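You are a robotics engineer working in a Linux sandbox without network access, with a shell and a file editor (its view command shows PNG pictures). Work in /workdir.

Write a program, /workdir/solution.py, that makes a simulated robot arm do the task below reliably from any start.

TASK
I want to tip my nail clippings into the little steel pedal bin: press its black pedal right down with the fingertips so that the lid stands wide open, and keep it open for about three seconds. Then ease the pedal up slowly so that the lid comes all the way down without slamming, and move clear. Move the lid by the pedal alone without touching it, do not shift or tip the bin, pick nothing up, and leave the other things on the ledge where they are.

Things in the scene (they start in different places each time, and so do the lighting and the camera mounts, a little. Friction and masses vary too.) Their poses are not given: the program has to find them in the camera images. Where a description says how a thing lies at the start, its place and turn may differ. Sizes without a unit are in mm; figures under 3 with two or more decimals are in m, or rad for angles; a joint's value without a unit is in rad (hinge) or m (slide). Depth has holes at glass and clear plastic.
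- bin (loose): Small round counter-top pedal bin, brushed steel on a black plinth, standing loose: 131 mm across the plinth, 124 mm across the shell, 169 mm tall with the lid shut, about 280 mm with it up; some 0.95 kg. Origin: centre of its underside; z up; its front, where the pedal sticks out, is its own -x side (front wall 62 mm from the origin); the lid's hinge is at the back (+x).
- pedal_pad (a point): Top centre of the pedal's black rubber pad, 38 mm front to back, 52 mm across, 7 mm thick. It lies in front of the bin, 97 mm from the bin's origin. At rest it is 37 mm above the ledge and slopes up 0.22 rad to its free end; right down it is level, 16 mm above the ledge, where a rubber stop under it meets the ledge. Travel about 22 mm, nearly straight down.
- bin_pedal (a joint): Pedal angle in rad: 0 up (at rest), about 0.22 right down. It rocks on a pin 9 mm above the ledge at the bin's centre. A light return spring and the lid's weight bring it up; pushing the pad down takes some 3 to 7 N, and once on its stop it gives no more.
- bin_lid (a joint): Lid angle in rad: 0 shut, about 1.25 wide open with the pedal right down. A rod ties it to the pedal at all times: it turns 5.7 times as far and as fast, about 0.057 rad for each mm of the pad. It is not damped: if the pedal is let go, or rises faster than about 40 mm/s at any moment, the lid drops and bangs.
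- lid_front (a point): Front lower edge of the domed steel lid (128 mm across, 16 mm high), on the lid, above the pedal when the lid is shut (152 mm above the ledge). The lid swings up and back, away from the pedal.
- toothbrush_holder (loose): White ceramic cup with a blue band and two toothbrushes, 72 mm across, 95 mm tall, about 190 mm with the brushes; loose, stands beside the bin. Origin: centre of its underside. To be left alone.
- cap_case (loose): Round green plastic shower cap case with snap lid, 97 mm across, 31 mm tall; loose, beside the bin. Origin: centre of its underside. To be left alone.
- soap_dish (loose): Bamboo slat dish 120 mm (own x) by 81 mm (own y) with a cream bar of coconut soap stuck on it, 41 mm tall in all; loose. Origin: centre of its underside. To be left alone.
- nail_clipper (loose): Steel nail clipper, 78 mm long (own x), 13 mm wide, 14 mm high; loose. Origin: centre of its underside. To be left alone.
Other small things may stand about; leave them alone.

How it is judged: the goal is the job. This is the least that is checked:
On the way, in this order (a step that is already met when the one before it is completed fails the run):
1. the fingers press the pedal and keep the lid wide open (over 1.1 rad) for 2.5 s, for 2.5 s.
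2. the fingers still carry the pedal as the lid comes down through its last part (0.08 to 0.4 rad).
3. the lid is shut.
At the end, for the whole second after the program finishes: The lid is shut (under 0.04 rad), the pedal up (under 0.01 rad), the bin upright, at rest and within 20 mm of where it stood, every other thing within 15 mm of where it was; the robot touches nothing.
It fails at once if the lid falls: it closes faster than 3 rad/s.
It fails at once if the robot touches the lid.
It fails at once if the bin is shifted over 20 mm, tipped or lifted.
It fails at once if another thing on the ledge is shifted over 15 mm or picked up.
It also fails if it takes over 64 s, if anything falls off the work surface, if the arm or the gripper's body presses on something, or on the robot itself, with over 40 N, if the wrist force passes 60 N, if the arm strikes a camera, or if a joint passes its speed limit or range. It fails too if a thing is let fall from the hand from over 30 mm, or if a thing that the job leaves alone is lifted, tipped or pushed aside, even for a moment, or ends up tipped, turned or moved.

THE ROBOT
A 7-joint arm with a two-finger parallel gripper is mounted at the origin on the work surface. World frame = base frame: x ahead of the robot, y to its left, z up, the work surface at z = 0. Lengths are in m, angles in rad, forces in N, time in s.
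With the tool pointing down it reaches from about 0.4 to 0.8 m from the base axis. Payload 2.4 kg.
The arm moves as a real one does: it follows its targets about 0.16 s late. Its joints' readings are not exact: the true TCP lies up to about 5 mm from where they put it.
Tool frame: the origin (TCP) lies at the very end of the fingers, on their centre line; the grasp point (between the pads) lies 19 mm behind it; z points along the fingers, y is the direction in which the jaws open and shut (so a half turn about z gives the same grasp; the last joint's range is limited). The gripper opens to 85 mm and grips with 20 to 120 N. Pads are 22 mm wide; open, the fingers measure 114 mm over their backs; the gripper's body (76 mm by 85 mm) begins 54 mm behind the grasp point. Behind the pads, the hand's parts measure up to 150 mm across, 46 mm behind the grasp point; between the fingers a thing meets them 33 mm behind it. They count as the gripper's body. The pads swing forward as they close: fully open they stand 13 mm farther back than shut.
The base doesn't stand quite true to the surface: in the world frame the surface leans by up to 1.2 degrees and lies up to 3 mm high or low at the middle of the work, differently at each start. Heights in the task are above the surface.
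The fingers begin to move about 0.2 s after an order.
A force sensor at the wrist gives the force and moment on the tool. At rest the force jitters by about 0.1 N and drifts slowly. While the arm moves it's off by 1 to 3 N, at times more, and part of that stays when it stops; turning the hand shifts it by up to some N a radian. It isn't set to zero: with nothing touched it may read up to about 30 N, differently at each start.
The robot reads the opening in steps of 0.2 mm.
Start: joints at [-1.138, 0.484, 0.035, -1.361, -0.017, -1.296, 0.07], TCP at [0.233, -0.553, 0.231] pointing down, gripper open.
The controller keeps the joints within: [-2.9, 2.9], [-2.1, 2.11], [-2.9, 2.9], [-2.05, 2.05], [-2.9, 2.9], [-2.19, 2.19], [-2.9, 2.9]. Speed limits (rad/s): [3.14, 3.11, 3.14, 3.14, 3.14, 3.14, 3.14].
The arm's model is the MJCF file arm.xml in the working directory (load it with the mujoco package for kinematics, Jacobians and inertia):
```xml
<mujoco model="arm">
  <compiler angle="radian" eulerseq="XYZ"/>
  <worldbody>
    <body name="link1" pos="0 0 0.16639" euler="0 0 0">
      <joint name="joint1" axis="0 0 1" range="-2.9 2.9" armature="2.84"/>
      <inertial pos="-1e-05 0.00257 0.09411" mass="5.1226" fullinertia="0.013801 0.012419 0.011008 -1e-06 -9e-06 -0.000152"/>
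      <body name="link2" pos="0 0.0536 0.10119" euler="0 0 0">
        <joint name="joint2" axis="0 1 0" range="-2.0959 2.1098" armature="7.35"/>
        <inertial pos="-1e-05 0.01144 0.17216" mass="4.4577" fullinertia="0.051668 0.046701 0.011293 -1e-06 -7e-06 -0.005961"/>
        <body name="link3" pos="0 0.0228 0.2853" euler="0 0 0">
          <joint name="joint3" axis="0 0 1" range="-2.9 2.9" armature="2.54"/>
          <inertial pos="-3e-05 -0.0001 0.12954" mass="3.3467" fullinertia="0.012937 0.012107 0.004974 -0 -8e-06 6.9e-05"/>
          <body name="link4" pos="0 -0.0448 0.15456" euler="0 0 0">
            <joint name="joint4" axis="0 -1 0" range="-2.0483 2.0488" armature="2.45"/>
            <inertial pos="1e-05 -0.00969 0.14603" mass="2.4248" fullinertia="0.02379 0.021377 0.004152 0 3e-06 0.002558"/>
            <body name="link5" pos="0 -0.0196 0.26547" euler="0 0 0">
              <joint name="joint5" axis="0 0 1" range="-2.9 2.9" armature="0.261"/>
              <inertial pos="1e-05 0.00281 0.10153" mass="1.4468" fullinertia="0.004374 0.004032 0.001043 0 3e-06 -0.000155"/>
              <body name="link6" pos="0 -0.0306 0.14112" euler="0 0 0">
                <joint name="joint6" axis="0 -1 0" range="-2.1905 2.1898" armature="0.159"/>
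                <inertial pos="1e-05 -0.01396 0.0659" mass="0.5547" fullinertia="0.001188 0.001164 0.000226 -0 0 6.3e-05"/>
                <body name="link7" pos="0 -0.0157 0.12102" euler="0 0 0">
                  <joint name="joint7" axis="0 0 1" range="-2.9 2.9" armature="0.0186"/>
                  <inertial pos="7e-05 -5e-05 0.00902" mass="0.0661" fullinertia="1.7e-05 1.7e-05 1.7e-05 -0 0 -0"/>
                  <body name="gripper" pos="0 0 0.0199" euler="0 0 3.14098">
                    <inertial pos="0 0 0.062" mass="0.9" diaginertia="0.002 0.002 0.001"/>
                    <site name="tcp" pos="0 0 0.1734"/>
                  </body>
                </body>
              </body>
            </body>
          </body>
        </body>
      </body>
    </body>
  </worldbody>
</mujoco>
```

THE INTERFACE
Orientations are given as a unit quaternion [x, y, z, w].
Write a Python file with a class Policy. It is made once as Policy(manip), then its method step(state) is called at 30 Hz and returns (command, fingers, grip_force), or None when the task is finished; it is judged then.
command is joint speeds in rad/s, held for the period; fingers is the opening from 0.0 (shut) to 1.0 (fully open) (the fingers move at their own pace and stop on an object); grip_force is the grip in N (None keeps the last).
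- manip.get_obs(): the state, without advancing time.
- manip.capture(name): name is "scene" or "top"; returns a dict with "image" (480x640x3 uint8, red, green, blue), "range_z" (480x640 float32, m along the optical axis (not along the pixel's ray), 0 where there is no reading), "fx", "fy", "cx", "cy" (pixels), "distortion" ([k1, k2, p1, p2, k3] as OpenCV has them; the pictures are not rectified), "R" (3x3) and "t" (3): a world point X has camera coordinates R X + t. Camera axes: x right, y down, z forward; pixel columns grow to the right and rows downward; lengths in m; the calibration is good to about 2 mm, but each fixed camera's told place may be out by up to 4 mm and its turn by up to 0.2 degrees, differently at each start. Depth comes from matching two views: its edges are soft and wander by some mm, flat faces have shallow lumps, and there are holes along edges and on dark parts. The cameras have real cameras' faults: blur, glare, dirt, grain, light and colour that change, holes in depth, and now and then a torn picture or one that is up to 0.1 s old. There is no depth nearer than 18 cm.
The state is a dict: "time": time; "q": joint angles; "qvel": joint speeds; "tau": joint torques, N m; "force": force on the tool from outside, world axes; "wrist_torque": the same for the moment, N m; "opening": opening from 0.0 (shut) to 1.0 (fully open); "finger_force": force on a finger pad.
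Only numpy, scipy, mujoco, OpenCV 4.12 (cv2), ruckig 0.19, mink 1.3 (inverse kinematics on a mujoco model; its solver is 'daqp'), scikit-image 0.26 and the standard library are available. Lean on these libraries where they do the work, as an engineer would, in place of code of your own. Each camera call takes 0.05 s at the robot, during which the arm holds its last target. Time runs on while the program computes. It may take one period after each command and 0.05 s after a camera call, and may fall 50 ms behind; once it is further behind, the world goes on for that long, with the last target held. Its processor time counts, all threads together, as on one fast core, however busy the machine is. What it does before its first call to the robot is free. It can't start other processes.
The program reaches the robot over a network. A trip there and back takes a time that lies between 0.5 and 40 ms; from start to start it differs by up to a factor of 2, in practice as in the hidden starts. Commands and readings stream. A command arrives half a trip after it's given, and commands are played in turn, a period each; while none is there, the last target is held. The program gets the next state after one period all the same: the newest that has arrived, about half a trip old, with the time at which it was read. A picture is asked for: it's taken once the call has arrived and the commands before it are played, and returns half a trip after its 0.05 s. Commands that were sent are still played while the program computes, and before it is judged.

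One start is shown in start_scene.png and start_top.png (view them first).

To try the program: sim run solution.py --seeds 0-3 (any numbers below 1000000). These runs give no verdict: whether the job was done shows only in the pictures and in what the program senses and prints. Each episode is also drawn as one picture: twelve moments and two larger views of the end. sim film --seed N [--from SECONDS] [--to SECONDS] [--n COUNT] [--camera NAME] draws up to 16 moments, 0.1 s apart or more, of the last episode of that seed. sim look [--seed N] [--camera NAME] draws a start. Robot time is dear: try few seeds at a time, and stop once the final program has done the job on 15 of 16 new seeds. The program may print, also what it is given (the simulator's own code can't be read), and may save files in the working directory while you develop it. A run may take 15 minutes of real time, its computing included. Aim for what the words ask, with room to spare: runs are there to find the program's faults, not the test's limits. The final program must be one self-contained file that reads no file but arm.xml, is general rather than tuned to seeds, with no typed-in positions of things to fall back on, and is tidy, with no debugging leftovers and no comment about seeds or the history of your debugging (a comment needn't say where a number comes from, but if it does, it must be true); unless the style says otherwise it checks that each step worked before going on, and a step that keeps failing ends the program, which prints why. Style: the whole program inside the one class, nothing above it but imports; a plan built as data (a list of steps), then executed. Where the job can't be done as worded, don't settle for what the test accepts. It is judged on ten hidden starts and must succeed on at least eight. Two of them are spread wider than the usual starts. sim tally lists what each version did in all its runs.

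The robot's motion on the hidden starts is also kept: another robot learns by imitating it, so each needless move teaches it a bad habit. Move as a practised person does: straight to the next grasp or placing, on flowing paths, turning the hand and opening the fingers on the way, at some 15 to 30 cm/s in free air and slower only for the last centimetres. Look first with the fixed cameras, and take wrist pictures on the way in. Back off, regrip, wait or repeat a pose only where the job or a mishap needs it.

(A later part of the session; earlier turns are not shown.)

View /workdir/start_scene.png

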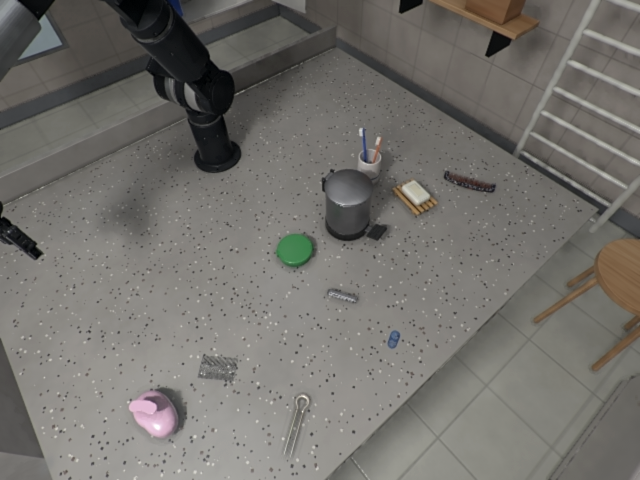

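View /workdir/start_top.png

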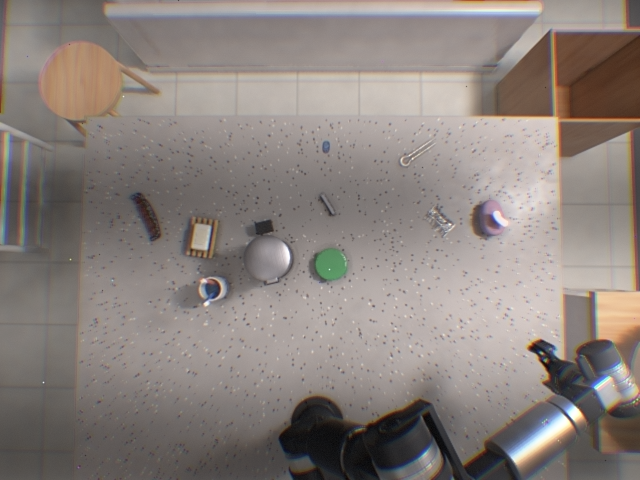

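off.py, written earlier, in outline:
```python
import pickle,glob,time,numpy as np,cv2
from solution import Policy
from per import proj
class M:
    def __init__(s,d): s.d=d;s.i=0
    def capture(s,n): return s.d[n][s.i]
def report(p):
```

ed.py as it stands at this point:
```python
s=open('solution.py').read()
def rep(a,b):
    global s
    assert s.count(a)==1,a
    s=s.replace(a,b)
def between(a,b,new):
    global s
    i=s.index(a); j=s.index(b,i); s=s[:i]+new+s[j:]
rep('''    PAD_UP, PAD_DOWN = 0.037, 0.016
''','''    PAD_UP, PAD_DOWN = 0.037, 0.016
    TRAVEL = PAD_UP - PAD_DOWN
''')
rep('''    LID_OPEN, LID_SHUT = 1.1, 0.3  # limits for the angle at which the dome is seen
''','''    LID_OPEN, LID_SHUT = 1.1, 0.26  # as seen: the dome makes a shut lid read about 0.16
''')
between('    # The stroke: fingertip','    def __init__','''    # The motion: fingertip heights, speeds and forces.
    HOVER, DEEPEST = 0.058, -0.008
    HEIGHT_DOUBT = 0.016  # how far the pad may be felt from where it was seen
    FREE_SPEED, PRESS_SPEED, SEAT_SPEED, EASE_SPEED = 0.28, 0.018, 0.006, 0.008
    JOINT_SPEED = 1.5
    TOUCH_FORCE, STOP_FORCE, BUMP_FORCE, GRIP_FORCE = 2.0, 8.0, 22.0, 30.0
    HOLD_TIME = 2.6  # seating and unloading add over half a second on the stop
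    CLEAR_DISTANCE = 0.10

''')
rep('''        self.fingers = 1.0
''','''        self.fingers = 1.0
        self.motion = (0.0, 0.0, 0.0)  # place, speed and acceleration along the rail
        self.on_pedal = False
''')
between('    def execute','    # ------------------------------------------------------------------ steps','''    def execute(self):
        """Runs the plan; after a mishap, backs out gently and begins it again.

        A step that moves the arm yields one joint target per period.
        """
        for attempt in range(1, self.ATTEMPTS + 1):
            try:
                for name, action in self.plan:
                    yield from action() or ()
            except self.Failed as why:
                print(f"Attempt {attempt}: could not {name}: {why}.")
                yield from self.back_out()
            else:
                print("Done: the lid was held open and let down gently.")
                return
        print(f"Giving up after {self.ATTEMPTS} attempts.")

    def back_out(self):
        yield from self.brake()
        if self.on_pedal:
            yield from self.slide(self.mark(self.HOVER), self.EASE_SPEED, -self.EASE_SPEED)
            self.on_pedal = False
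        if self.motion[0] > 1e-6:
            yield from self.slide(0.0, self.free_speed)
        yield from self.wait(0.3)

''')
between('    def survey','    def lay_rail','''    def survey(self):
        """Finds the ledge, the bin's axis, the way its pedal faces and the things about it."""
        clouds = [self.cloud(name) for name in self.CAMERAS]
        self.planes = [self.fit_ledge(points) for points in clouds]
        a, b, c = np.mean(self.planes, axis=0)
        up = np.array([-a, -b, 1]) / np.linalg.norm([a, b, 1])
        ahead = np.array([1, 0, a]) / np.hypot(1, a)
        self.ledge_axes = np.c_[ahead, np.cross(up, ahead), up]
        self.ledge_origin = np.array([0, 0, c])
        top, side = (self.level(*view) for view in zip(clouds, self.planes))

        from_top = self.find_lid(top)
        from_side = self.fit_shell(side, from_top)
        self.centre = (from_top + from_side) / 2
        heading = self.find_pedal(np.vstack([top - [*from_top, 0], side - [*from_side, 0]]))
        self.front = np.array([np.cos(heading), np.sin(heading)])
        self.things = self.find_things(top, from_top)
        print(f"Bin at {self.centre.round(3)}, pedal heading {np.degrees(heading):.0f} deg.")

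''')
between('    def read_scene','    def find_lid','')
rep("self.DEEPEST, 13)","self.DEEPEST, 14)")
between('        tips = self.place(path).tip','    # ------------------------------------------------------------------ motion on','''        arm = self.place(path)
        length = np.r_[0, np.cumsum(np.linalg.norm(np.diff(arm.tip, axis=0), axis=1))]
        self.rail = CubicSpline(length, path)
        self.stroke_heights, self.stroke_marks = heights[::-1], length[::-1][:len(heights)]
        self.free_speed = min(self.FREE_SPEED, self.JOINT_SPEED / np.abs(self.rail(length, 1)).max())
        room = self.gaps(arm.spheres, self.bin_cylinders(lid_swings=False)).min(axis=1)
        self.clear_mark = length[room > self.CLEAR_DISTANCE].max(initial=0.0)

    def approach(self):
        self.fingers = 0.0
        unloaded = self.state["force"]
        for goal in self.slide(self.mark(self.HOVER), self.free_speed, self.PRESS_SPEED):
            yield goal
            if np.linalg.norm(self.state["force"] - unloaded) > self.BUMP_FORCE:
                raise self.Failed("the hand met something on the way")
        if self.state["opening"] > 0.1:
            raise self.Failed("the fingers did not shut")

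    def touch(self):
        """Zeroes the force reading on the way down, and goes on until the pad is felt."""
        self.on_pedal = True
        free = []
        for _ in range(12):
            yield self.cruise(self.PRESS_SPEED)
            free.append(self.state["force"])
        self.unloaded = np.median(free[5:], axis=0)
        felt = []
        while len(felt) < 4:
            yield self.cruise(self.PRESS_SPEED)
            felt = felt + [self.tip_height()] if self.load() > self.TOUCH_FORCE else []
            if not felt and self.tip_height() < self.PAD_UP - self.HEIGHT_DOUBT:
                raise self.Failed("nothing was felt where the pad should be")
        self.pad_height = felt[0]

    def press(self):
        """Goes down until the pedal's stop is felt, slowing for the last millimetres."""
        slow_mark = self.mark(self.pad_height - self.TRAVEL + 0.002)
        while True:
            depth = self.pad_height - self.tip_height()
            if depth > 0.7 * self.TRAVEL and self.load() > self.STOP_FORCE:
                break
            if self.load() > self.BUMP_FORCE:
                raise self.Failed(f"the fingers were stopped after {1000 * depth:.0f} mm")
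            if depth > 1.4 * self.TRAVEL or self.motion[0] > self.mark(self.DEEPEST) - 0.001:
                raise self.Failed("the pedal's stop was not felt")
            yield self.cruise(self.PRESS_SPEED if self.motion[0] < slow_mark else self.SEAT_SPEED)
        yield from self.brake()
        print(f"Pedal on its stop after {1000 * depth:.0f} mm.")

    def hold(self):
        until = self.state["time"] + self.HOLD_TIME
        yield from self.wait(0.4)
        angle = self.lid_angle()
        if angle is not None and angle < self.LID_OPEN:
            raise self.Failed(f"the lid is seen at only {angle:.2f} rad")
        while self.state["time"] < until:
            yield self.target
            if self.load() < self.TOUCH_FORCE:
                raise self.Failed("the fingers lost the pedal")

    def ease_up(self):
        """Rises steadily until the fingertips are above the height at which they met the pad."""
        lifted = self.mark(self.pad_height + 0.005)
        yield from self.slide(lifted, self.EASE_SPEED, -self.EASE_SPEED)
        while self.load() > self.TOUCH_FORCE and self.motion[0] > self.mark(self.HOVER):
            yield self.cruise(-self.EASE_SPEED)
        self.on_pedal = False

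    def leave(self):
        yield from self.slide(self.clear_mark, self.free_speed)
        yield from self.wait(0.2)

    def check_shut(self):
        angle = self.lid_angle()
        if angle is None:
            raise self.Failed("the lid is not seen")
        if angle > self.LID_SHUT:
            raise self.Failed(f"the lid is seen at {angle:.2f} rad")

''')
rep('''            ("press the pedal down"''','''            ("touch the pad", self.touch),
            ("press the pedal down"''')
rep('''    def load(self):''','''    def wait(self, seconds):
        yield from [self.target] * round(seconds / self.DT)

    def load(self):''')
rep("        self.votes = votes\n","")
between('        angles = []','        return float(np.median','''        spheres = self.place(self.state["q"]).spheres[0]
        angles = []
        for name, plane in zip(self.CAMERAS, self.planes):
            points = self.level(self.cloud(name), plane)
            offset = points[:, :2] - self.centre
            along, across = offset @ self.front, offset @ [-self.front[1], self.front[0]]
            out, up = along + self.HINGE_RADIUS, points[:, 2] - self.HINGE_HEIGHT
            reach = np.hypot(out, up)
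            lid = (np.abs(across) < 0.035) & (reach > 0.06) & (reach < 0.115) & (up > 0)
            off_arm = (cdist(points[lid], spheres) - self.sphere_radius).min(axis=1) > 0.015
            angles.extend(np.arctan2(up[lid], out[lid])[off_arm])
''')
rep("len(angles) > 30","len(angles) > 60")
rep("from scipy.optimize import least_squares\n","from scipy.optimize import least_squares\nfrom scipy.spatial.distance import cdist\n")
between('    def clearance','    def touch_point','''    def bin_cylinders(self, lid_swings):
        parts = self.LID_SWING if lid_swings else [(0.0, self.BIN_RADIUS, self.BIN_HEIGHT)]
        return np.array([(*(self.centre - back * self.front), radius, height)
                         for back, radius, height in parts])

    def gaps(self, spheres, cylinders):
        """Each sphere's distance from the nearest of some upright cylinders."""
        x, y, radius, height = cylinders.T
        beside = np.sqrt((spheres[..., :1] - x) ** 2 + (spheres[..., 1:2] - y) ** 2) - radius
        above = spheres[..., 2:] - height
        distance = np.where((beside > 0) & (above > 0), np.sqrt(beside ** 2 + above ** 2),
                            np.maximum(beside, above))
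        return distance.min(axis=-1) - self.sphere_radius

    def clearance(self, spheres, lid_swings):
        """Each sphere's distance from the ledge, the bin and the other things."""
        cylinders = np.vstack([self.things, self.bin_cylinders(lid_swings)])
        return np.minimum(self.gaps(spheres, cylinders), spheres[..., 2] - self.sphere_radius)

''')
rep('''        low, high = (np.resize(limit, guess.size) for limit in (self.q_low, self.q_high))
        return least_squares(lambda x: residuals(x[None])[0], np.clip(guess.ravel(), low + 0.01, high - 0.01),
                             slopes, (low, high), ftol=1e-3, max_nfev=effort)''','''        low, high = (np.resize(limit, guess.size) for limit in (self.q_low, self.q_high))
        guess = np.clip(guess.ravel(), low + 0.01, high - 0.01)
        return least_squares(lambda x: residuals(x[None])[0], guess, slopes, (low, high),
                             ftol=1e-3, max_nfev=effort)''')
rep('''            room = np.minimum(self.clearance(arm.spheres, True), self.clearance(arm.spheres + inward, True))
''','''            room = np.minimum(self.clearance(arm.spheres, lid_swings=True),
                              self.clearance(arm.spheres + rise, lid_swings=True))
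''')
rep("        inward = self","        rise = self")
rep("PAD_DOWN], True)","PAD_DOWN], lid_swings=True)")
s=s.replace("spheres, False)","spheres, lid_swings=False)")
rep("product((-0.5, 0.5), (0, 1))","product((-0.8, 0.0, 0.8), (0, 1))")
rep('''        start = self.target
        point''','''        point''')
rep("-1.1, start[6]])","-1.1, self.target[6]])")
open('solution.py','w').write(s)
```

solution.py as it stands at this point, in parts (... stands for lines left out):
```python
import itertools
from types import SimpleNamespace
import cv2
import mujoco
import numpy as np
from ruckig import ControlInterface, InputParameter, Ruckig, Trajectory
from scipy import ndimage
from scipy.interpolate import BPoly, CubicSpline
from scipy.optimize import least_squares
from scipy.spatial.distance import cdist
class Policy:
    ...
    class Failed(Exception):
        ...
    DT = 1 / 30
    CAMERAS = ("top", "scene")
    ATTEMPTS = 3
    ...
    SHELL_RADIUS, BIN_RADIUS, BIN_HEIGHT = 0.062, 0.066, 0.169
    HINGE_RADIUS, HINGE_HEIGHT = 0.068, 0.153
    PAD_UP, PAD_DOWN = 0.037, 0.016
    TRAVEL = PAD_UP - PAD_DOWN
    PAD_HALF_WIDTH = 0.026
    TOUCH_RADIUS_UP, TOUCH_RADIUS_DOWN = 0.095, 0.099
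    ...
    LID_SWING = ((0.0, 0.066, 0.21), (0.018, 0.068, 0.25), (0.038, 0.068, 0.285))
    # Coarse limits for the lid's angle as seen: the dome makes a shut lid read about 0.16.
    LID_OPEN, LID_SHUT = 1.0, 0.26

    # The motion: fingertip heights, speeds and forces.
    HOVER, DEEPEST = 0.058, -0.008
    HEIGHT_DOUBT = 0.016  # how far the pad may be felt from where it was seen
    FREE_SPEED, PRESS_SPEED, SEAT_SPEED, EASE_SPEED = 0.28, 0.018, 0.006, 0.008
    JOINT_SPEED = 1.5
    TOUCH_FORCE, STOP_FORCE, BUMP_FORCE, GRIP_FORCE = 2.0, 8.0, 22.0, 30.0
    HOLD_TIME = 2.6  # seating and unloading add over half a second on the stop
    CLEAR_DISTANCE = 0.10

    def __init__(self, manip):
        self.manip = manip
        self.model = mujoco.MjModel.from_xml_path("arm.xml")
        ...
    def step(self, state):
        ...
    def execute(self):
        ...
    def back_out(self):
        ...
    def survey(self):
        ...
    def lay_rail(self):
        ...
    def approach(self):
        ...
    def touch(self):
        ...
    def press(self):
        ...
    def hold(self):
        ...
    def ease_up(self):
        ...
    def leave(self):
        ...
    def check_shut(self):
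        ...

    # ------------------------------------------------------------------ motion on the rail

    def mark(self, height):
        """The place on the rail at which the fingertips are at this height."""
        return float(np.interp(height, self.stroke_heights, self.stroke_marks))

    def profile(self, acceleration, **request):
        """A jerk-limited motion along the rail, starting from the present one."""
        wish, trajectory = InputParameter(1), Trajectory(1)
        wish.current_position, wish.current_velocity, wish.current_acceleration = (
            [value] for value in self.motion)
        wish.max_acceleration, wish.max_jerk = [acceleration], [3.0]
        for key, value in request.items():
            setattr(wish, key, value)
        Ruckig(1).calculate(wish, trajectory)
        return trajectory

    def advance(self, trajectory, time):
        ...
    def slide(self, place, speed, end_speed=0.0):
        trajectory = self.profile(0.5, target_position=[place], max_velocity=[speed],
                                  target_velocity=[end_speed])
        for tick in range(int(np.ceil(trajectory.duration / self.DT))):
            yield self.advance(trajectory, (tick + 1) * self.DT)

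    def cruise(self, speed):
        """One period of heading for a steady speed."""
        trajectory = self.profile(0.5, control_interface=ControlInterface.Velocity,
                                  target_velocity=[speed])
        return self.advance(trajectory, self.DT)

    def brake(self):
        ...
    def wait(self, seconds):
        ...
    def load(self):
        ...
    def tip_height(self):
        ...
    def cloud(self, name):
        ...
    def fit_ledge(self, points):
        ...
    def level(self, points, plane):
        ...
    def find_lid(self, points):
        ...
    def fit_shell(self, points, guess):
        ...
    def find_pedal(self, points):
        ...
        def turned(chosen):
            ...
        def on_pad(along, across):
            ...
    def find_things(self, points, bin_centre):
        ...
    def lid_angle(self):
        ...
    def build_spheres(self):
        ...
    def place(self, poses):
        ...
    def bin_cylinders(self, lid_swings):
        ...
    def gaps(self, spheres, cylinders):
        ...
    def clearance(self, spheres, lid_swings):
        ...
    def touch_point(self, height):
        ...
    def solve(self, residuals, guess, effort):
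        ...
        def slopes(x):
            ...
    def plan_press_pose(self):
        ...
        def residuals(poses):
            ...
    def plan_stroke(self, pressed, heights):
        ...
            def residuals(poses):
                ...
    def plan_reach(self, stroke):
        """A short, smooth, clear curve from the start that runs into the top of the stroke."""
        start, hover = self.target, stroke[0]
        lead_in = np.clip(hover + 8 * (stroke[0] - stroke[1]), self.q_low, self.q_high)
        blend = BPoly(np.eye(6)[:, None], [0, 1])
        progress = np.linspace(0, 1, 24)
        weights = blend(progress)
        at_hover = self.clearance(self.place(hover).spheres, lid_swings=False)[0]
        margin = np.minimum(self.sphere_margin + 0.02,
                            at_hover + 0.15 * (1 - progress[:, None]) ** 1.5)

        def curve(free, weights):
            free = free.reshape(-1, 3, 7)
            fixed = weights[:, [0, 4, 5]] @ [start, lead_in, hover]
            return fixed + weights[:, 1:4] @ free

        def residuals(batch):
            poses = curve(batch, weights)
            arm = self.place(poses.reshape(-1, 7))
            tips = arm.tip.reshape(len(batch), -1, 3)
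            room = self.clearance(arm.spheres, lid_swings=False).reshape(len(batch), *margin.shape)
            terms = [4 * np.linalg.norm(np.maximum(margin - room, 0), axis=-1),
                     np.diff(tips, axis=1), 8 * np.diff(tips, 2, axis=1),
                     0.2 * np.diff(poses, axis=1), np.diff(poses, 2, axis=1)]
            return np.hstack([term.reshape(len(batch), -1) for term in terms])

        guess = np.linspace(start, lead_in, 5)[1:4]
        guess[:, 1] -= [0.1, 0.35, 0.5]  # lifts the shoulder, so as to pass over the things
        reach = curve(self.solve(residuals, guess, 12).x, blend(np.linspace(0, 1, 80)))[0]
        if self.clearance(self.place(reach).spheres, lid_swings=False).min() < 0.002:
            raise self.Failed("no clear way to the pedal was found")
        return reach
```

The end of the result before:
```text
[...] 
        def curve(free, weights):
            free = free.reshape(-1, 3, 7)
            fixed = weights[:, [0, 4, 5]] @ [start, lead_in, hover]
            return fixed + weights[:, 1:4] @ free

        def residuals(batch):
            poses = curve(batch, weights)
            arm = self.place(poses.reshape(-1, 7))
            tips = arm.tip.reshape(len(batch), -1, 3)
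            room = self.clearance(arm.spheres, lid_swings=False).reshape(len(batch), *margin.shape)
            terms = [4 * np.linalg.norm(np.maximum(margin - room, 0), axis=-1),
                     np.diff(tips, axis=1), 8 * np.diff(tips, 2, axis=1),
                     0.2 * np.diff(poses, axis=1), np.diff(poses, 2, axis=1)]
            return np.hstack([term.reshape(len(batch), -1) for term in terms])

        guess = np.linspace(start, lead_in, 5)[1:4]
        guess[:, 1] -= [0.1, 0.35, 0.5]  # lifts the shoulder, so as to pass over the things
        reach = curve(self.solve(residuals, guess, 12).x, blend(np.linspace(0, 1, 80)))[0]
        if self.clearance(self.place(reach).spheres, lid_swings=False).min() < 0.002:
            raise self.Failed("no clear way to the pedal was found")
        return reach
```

```bash
cd /workdir; cat > ed3.py <<'E'
exec(open('ed.py').read().split("rep('''    PAD_UP")[0])
rep("def profile(self, acceleration, **request)","def profile(self, **request)")
rep("= [acceleration], [3.0]","= [self.ACCELERATION], [self.JERK]")
s=s.replace("self.profile(0.5, ","self.profile(")
rep("    JOINT_SPEED = 1.5\n","    JOINT_SPEED, ACCELERATION, JERK = 1.5, 0.5, 3.0\n")
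rep("2.0, 8.0, 22.0, 30.0","2.0, 9.0, 22.0, 30.0")
rep("        weights = blend(progress)\n","        coarse, fine = blend(progress), blend(np.linspace(0, 1, 80))\n")
rep("poses = curve(batch, weights)","poses = curve(batch, coarse)")
rep("12).x, blend(np.linspace(0, 1, 80)))[0]","12).x, fine)[0]")
open('solution.py','w').write(s)
E
python ed3.py; cat > stress2.py <<'E'
from off import *
import sys
rng=np.random.default_rng(int(sys.argv[1]))
p=Policy(None); p.ledge_axes=np.eye(3); p.ledge_origin=np.zeros(3); n=0
for it in range(120):
    r=rng.uniform(.44,.68); b=rng.uniform(-.5,.6); p.centre=r*np.array([np.cos(b),np.sin(b)]); h=rng.uniform(-np.pi,np.pi); p.front=np.array([np.cos(h),np.sin(h)])
    s=rng.choice([-1,1]); T=[]
    for a,d,R,H in ((s*rng.uniform(1.1,2.4),rng.uniform(.15,.22),.06,.2),(-s*rng.uniform(1.1,2),.16,.05,.031),(rng.choice([-1,1])*rng.uniform(.7,1.1),.19,.06,.041)):
        T.append([*(p.centre+d*np.array([np.cos(h+a),np.sin(h+a)])),R,H])
    p.things=np.array(T); p.target=np.array([-1.138, 0.484, 0.035, -1.361, -0.017, -1.296, 0.07])
    tag='%.2f b %.2f hd %.0f'%(r,b,np.degrees(h-b))
    try:
        p.lay_rail(); u=np.linspace(0,p.mark(.016),200); Q=p.rail(u); c=p.clearance(p.place(Q).spheres,False)
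        if c[:,25:].min()<.013 or c[:,:17].min()<.02 or c.min()<.007 or p.free_speed<.2 or (abs(Q)>p.q_high+.01).any() or u[-1]>1.3: print(tag,'%.0f'%(c.min()*1e3),report(p))
        else: n+=1
    except p.Failed as e: print(tag,'FAIL',e)
print('ok',n)
E
for i in 1 2 3 4; do OMP_NUM_THREADS=1 python stress2.py $i > s$i.txt & done; wait; cat s?.txt
```

```text
0.67 b 0.30 hd -2 13 tilt 37 q [-0.16  1.33  1.07 -0.56 -0.39 -1.7   0.49] room tip 13 hand 13 arm 34 | reach room 57 len 1.02 zmax 0.23 v 0.28 curv 4
ok 119
0.45 b -0.17 hd 164 FAIL there is no room for the hand at the pedal
ok 119
0.44 b -0.21 hd 167 13 tilt 39 q [ 1.23  1.54 -1.31 -1.96  0.99 -0.98  0.39] room tip 13 hand 13 arm 50 | reach room 30 len 0.64 zmax 0.23 v 0.28 curv 14
ok 119
0.44 b 0.25 hd 165 12 tilt 45 q [ 1.71  1.38 -1.11 -1.96  0.62 -0.85 -1.71] room tip 20 hand 12 arm 67 | reach room 39 len 0.79 zmax 0.23 v 0.28 curv 10
ok 119
```

```bash
cd /workdir; sim run solution.py --seeds 1000-1007 | tee f1.txt | sed 's/peaks (.*): //'
```

```text
seed 1000: ran (17.05 s, 0.33 s of it while the program computed)
  {'wrist_N': 16.89, 'joint_speed': 0.2}
  printed:
    Bin at [ 0.544 -0.075], pedal heading 81 deg.
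    Pedal on its stop after 21 mm.
    Lid seen open, 1.38 rad.
    Pedal carried up 21 mm, at 13 mm/s at most.
    Done: the lid was held open and let down gently.
seed 1001: ran (15.62 s, 0.31 s of it while the program computed)
  {'wrist_N': 18.03, 'joint_speed': 0.35}
  printed:
    Bin at [ 0.542 -0.069], pedal heading 161 deg.
    Pedal on its stop after 21 mm.
    Lid seen open, 1.35 rad.
    Pedal carried up 22 mm, at 11 mm/s at most.
    Done: the lid was held open and let down gently.
seed 1002: ran (15.08 s, 0.28 s of it while the program computed)
  {'wrist_N': 17.45, 'joint_speed': 0.24}
  printed:
    Bin at [ 0.531 -0.036], pedal heading -152 deg.
    Pedal on its stop after 21 mm.
    Lid seen open, 1.36 rad.
    Pedal carried up 22 mm, at 12 mm/s at most.
    Done: the lid was held open and let down gently.
seed 1003: ran (15.16 s, 0.24 s of it while the program computed)
  {'wrist_N': 13.11, 'joint_speed': 0.16}
  printed:
    Bin at [ 0.64  -0.047], pedal heading -95 deg.
    Pedal on its stop after 20 mm.
    Lid seen open, 1.35 rad.
    Pedal carried up 20 mm, at 15 mm/s at most.
    Done: the lid was held open and let down gently.
seed 1004: ran (16.37 s, 0.28 s of it while the program computed)
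  {'wrist_N': 16.05, 'joint_speed': 0.18}
  printed:
    Bin at [ 0.55  -0.171], pedal heading 71 deg.
    Pedal on its stop after 21 mm.
    Lid seen open, 1.35 rad.
    Pedal carried up 21 mm, at 13 mm/s at most.
    Done: the lid was held open and let down gently.
seed 1005: ran (15.95 s, 0.25 s of it while the program computed)
  {'wrist_N': 14.68, 'joint_speed': 0.13}
  printed:
    Bin at [0.591 0.026], pedal heading -52 deg.
    Pedal on its stop after 21 mm.
    Lid seen open, 1.16 rad.
    Pedal carried up 21 mm, at 15 mm/s at most.
    Done: the lid was held open and let down gently.
seed 1006: ran (16.82 s, 0.22 s of it while the program computed)
  {'wrist_N': 15.72, 'joint_speed': 0.2}
  printed:
    Bin at [ 0.549 -0.001], pedal heading 82 deg.
    Pedal on its stop after 21 mm.
    Lid seen open, 1.37 rad.
    Pedal carried up 22 mm, at 13 mm/s at most.
    Done: the lid was held open and let down gently.
seed 1007: ran (15.36 s, 0.24 s of it while the program computed)
  {'wrist_N': 15.67, 'joint_speed': 0.15}
  printed:
    Bin at [0.501 0.174], pedal heading -57 deg.
    Pedal on its stop after 20 mm.
    Lid seen open, 1.19 rad.
    Pedal carried up 20 mm, at 14 mm/s at most.
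    Done: the lid was held open and let down gently.
seed 1000 drawn, picture: /workdir/pics/film_32_1000.png
seed 1001 drawn, picture: /workdir/pics/film_32_1001.png
seed 1002 drawn, picture: /workdir/pics/film_32_1002.png
seed 1003 drawn, picture: /workdir/pics/film_32_1003.png
seed 1004 drawn, picture: /workdir/pics/film_32_1004.png
seed 1005 drawn, picture: /workdir/pics/film_32_1005.png
seed 1006 drawn, picture: /workdir/pics/film_32_1006.png
seed 1007 drawn, picture: /workdir/pics/film_32_1007.png
8 run
```

```bash
cd /workdir; sim run solution.py --seeds 1008-1015 | tee f2.txt | sed 's/peaks (.*): //' | grep -v drawn; python -c "
import cv2,glob,numpy as np
R=[]
for s in range(1000,1016):
    im=cv2.imread(glob.glob(f'pics/film_*_{s}.png')[0])
    T=[im[225*(k//4):225*(k//4)+225,300*(k%4):300*(k%4)+300][30:190,70:230] for k in (0,6,11)]
    T=[cv2.resize(t,(320,320),interpolation=cv2.INTER_CUBIC) for t in T]; cv2.putText(T[0],str(s),(5,25),0,.8,(0,255,255),2); R.append(np.hstack(T))
for j in (0,8): cv2.imwrite(f'e{j//8}.png',np.vstack([np.hstack(R[i:i+2]) for i in range(j,j+8,2)]))
"; sim tally
```

View /workdir/e0.png

View /workdir/e1.png

```text
seed 1008: ran (16.75 s, 0.33 s of it while the program computed)
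  {'wrist_N': 16.85, 'joint_speed': 0.26}
  printed:
    Bin at [ 0.502 -0.004], pedal heading 102 deg.
    Pedal on its stop after 21 mm.
    Lid seen open, 1.36 rad.
    Pedal carried up 22 mm, at 13 mm/s at most.
    Done: the lid was held open and let down gently.
seed 1009: ran (15.55 s, 0.3 s of it while the program computed)
  {'wrist_N': 17.14, 'joint_speed': 0.23}
  printed:
    Bin at [ 0.52  -0.022], pedal heading -180 deg.
    Pedal on its stop after 21 mm.
    Lid seen open, 1.35 rad.
    Pedal carried up 22 mm, at 12 mm/s at most.
    Done: the lid was held open and let down gently.
seed 1010: ran (16.35 s, 0.33 s of it while the program computed)
  {'wrist_N': 17.32, 'joint_speed': 0.19}
  printed:
    Bin at [ 0.433 -0.137], pedal heading 43 deg.
    Pedal on its stop after 21 mm.
    Lid seen open, 1.33 rad.
    Pedal carried up 22 mm, at 13 mm/s at most.
    Done: the lid was held open and let down gently.
seed 1011: ran (15.63 s, 0.28 s of it while the program computed)
  {'wrist_N': 16.75, 'joint_speed': 0.23}
  printed:
    Bin at [0.594 0.028], pedal heading -151 deg.
    Pedal on its stop after 21 mm.
    Lid seen open, 1.36 rad.
    Pedal carried up 21 mm, at 13 mm/s at most.
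    Done: the lid was held open and let down gently.
seed 1012: ran (16.88 s, 0.26 s of it while the program computed)
  {'wrist_N': 18.51, 'joint_speed': 0.28}
  printed:
    Bin at [0.518 0.11 ], pedal heading 133 deg.
    Pedal on its stop after 21 mm.
    Lid seen open, 1.35 rad.
    Pedal carried up 22 mm, at 12 mm/s at most.
    Done: the lid was held open and let down gently.
seed 1013: ran (15.6 s, 0.31 s of it while the program computed)
  {'wrist_N': 12.99, 'joint_speed': 0.14}
  printed:
    Bin at [ 0.519 -0.037], pedal heading 0 deg.
    Pedal on its stop after 20 mm.
    Lid seen open, 1.20 rad.
    Pedal carried up 20 mm, at 15 mm/s at most.
    Done: the lid was held open and let down gently.
seed 1014: ran (16.13 s, 0.26 s of it while the program computed)
  {'wrist_N': 16.51, 'joint_speed': 0.17}
  printed:
    Bin at [0.547 0.175], pedal heading -101 deg.
    Pedal on its stop after 22 mm.
    Lid seen open, 1.22 rad.
    Pedal carried up 22 mm, at 12 mm/s at most.
    Done: the lid was held open and let down gently.
seed 1015: ran (17.16 s, 0.33 s of it while the program computed)
  {'wrist_N': 14.64, 'joint_speed': 0.19}
  printed:
    Bin at [0.651 0.09 ], pedal heading 85 deg.
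    Pedal on its stop after 21 mm.
    Lid seen open, 1.36 rad.
    Pedal carried up 21 mm, at 15 mm/s at most.
    Done: the lid was held open and let down gently.
8 run
version 1, grab.py: 12 runs, on seeds 0-11; peak wrist force 0 N, highest fall 0 mm, largest shift of a thing to be left alone 0 mm
version 2, dbg.py: 4 runs, on seeds 0-3; peak wrist force 18 N, highest fall 0 mm, largest shift of a thing to be left alone 1 mm
version 3, dbg.py: 7 runs, on seeds 4-9,11; peak wrist force 17 N, highest fall 0 mm, largest shift of a thing to be left alone 1 mm
version 4, inj.py: 1 runs, on seeds 2; peak wrist force 11 N, highest fall 0 mm, largest shift of a thing to be left alone 0 mm
version 5, solution.py as it stands: 16 runs, on seeds 1000-1015; peak wrist force 18 N, highest fall 0 mm, largest shift of a thing to be left alone 1 mm
```

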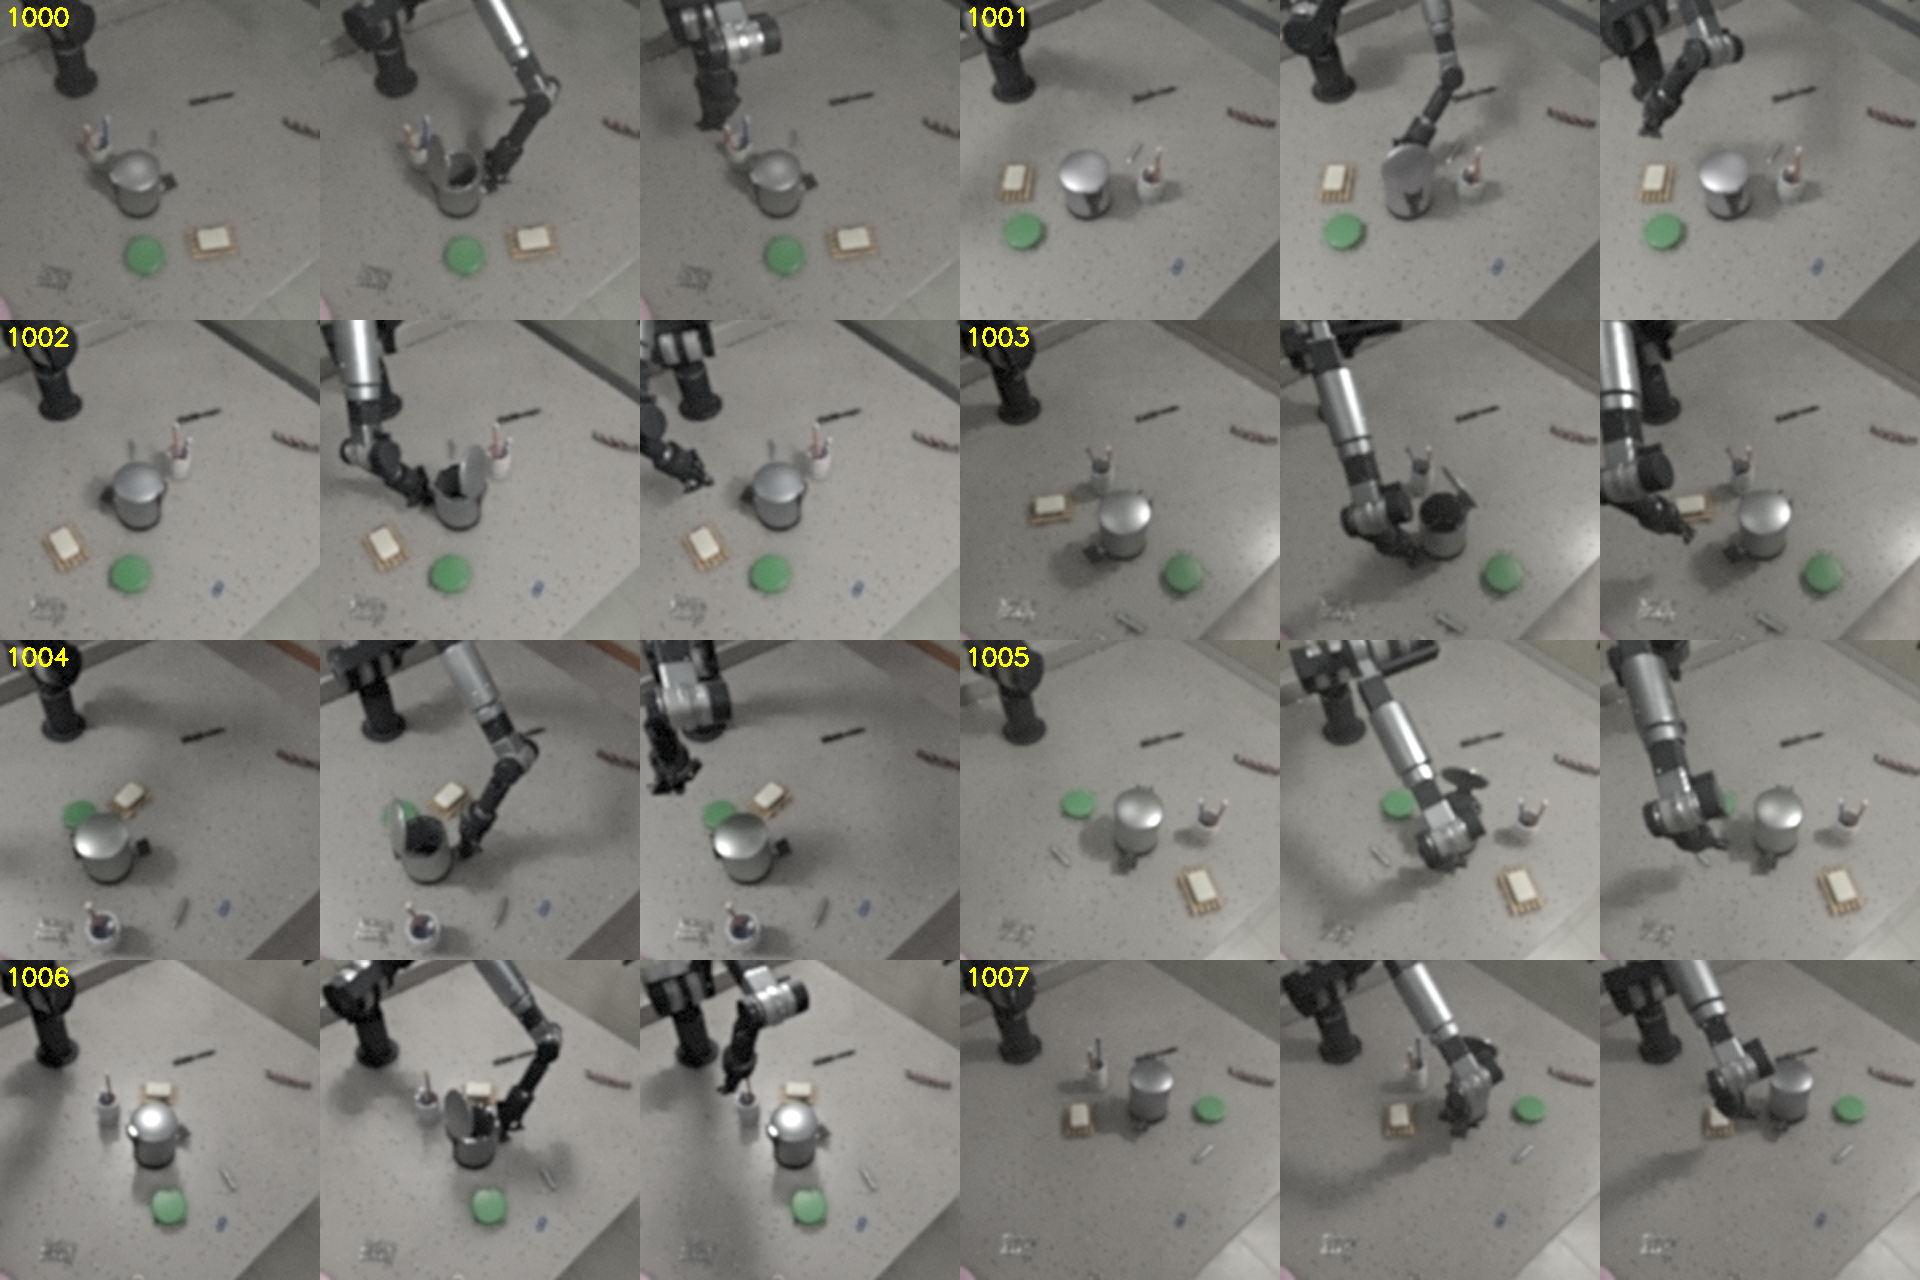

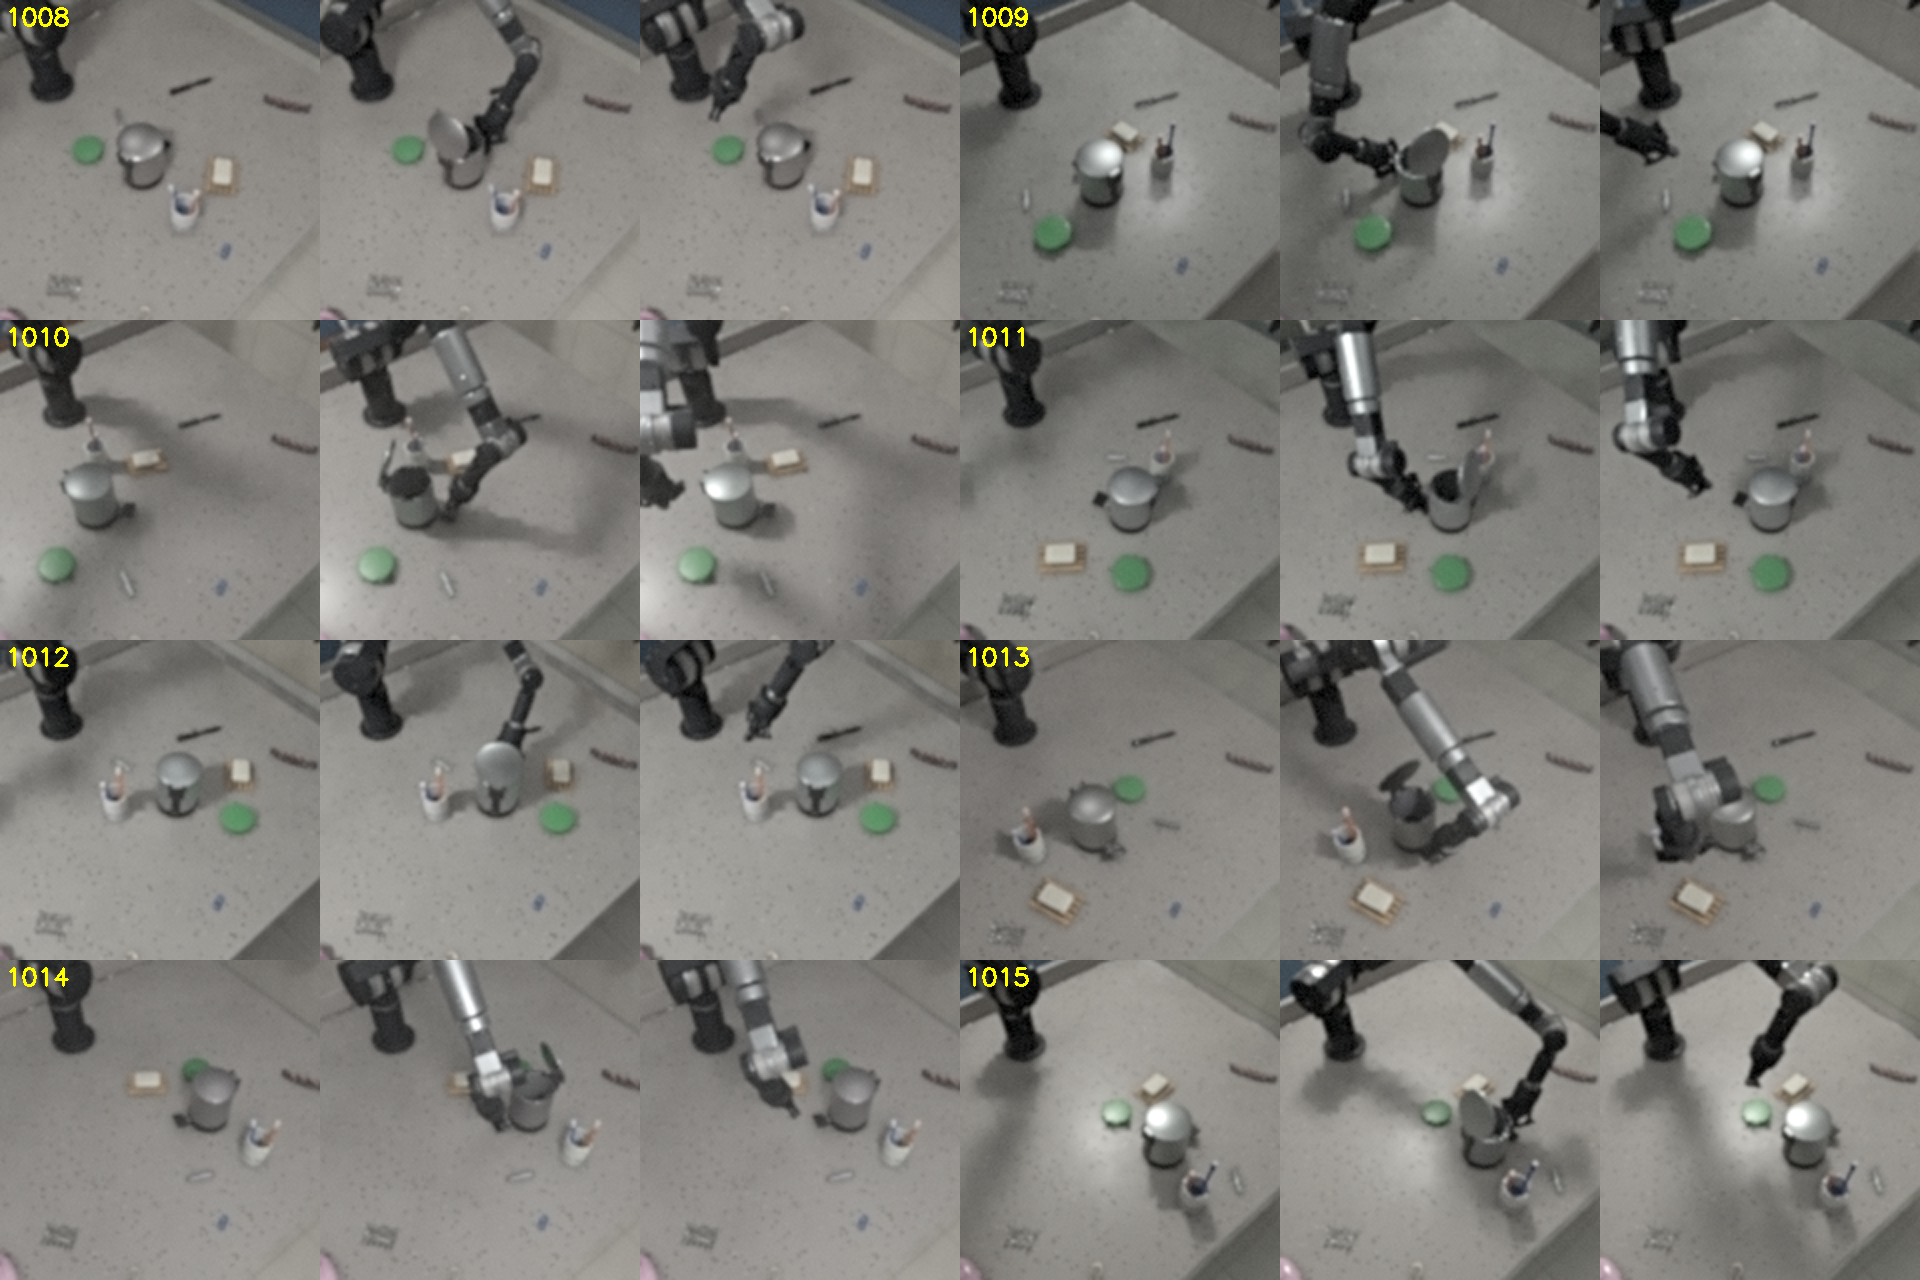

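```bash
cd /workdir; rm -rf data __pycache__ ed*.py t?.py s?.txt f?.txt e?.png m.png dbg.py inj.py grab.py mkdbg.py per.py view.py off.py ev.py plot.py stress*.py; ls; sim tally | tail -1
```

```text
arm.xml
pics
solution.py
start_scene.png
start_top.png
version 5, solution.py as it stands: 16 runs, on seeds 1000-1015; peak wrist force 18 N, highest fall 0 mm, largest shift of a thing to be left alone 1 mm
```

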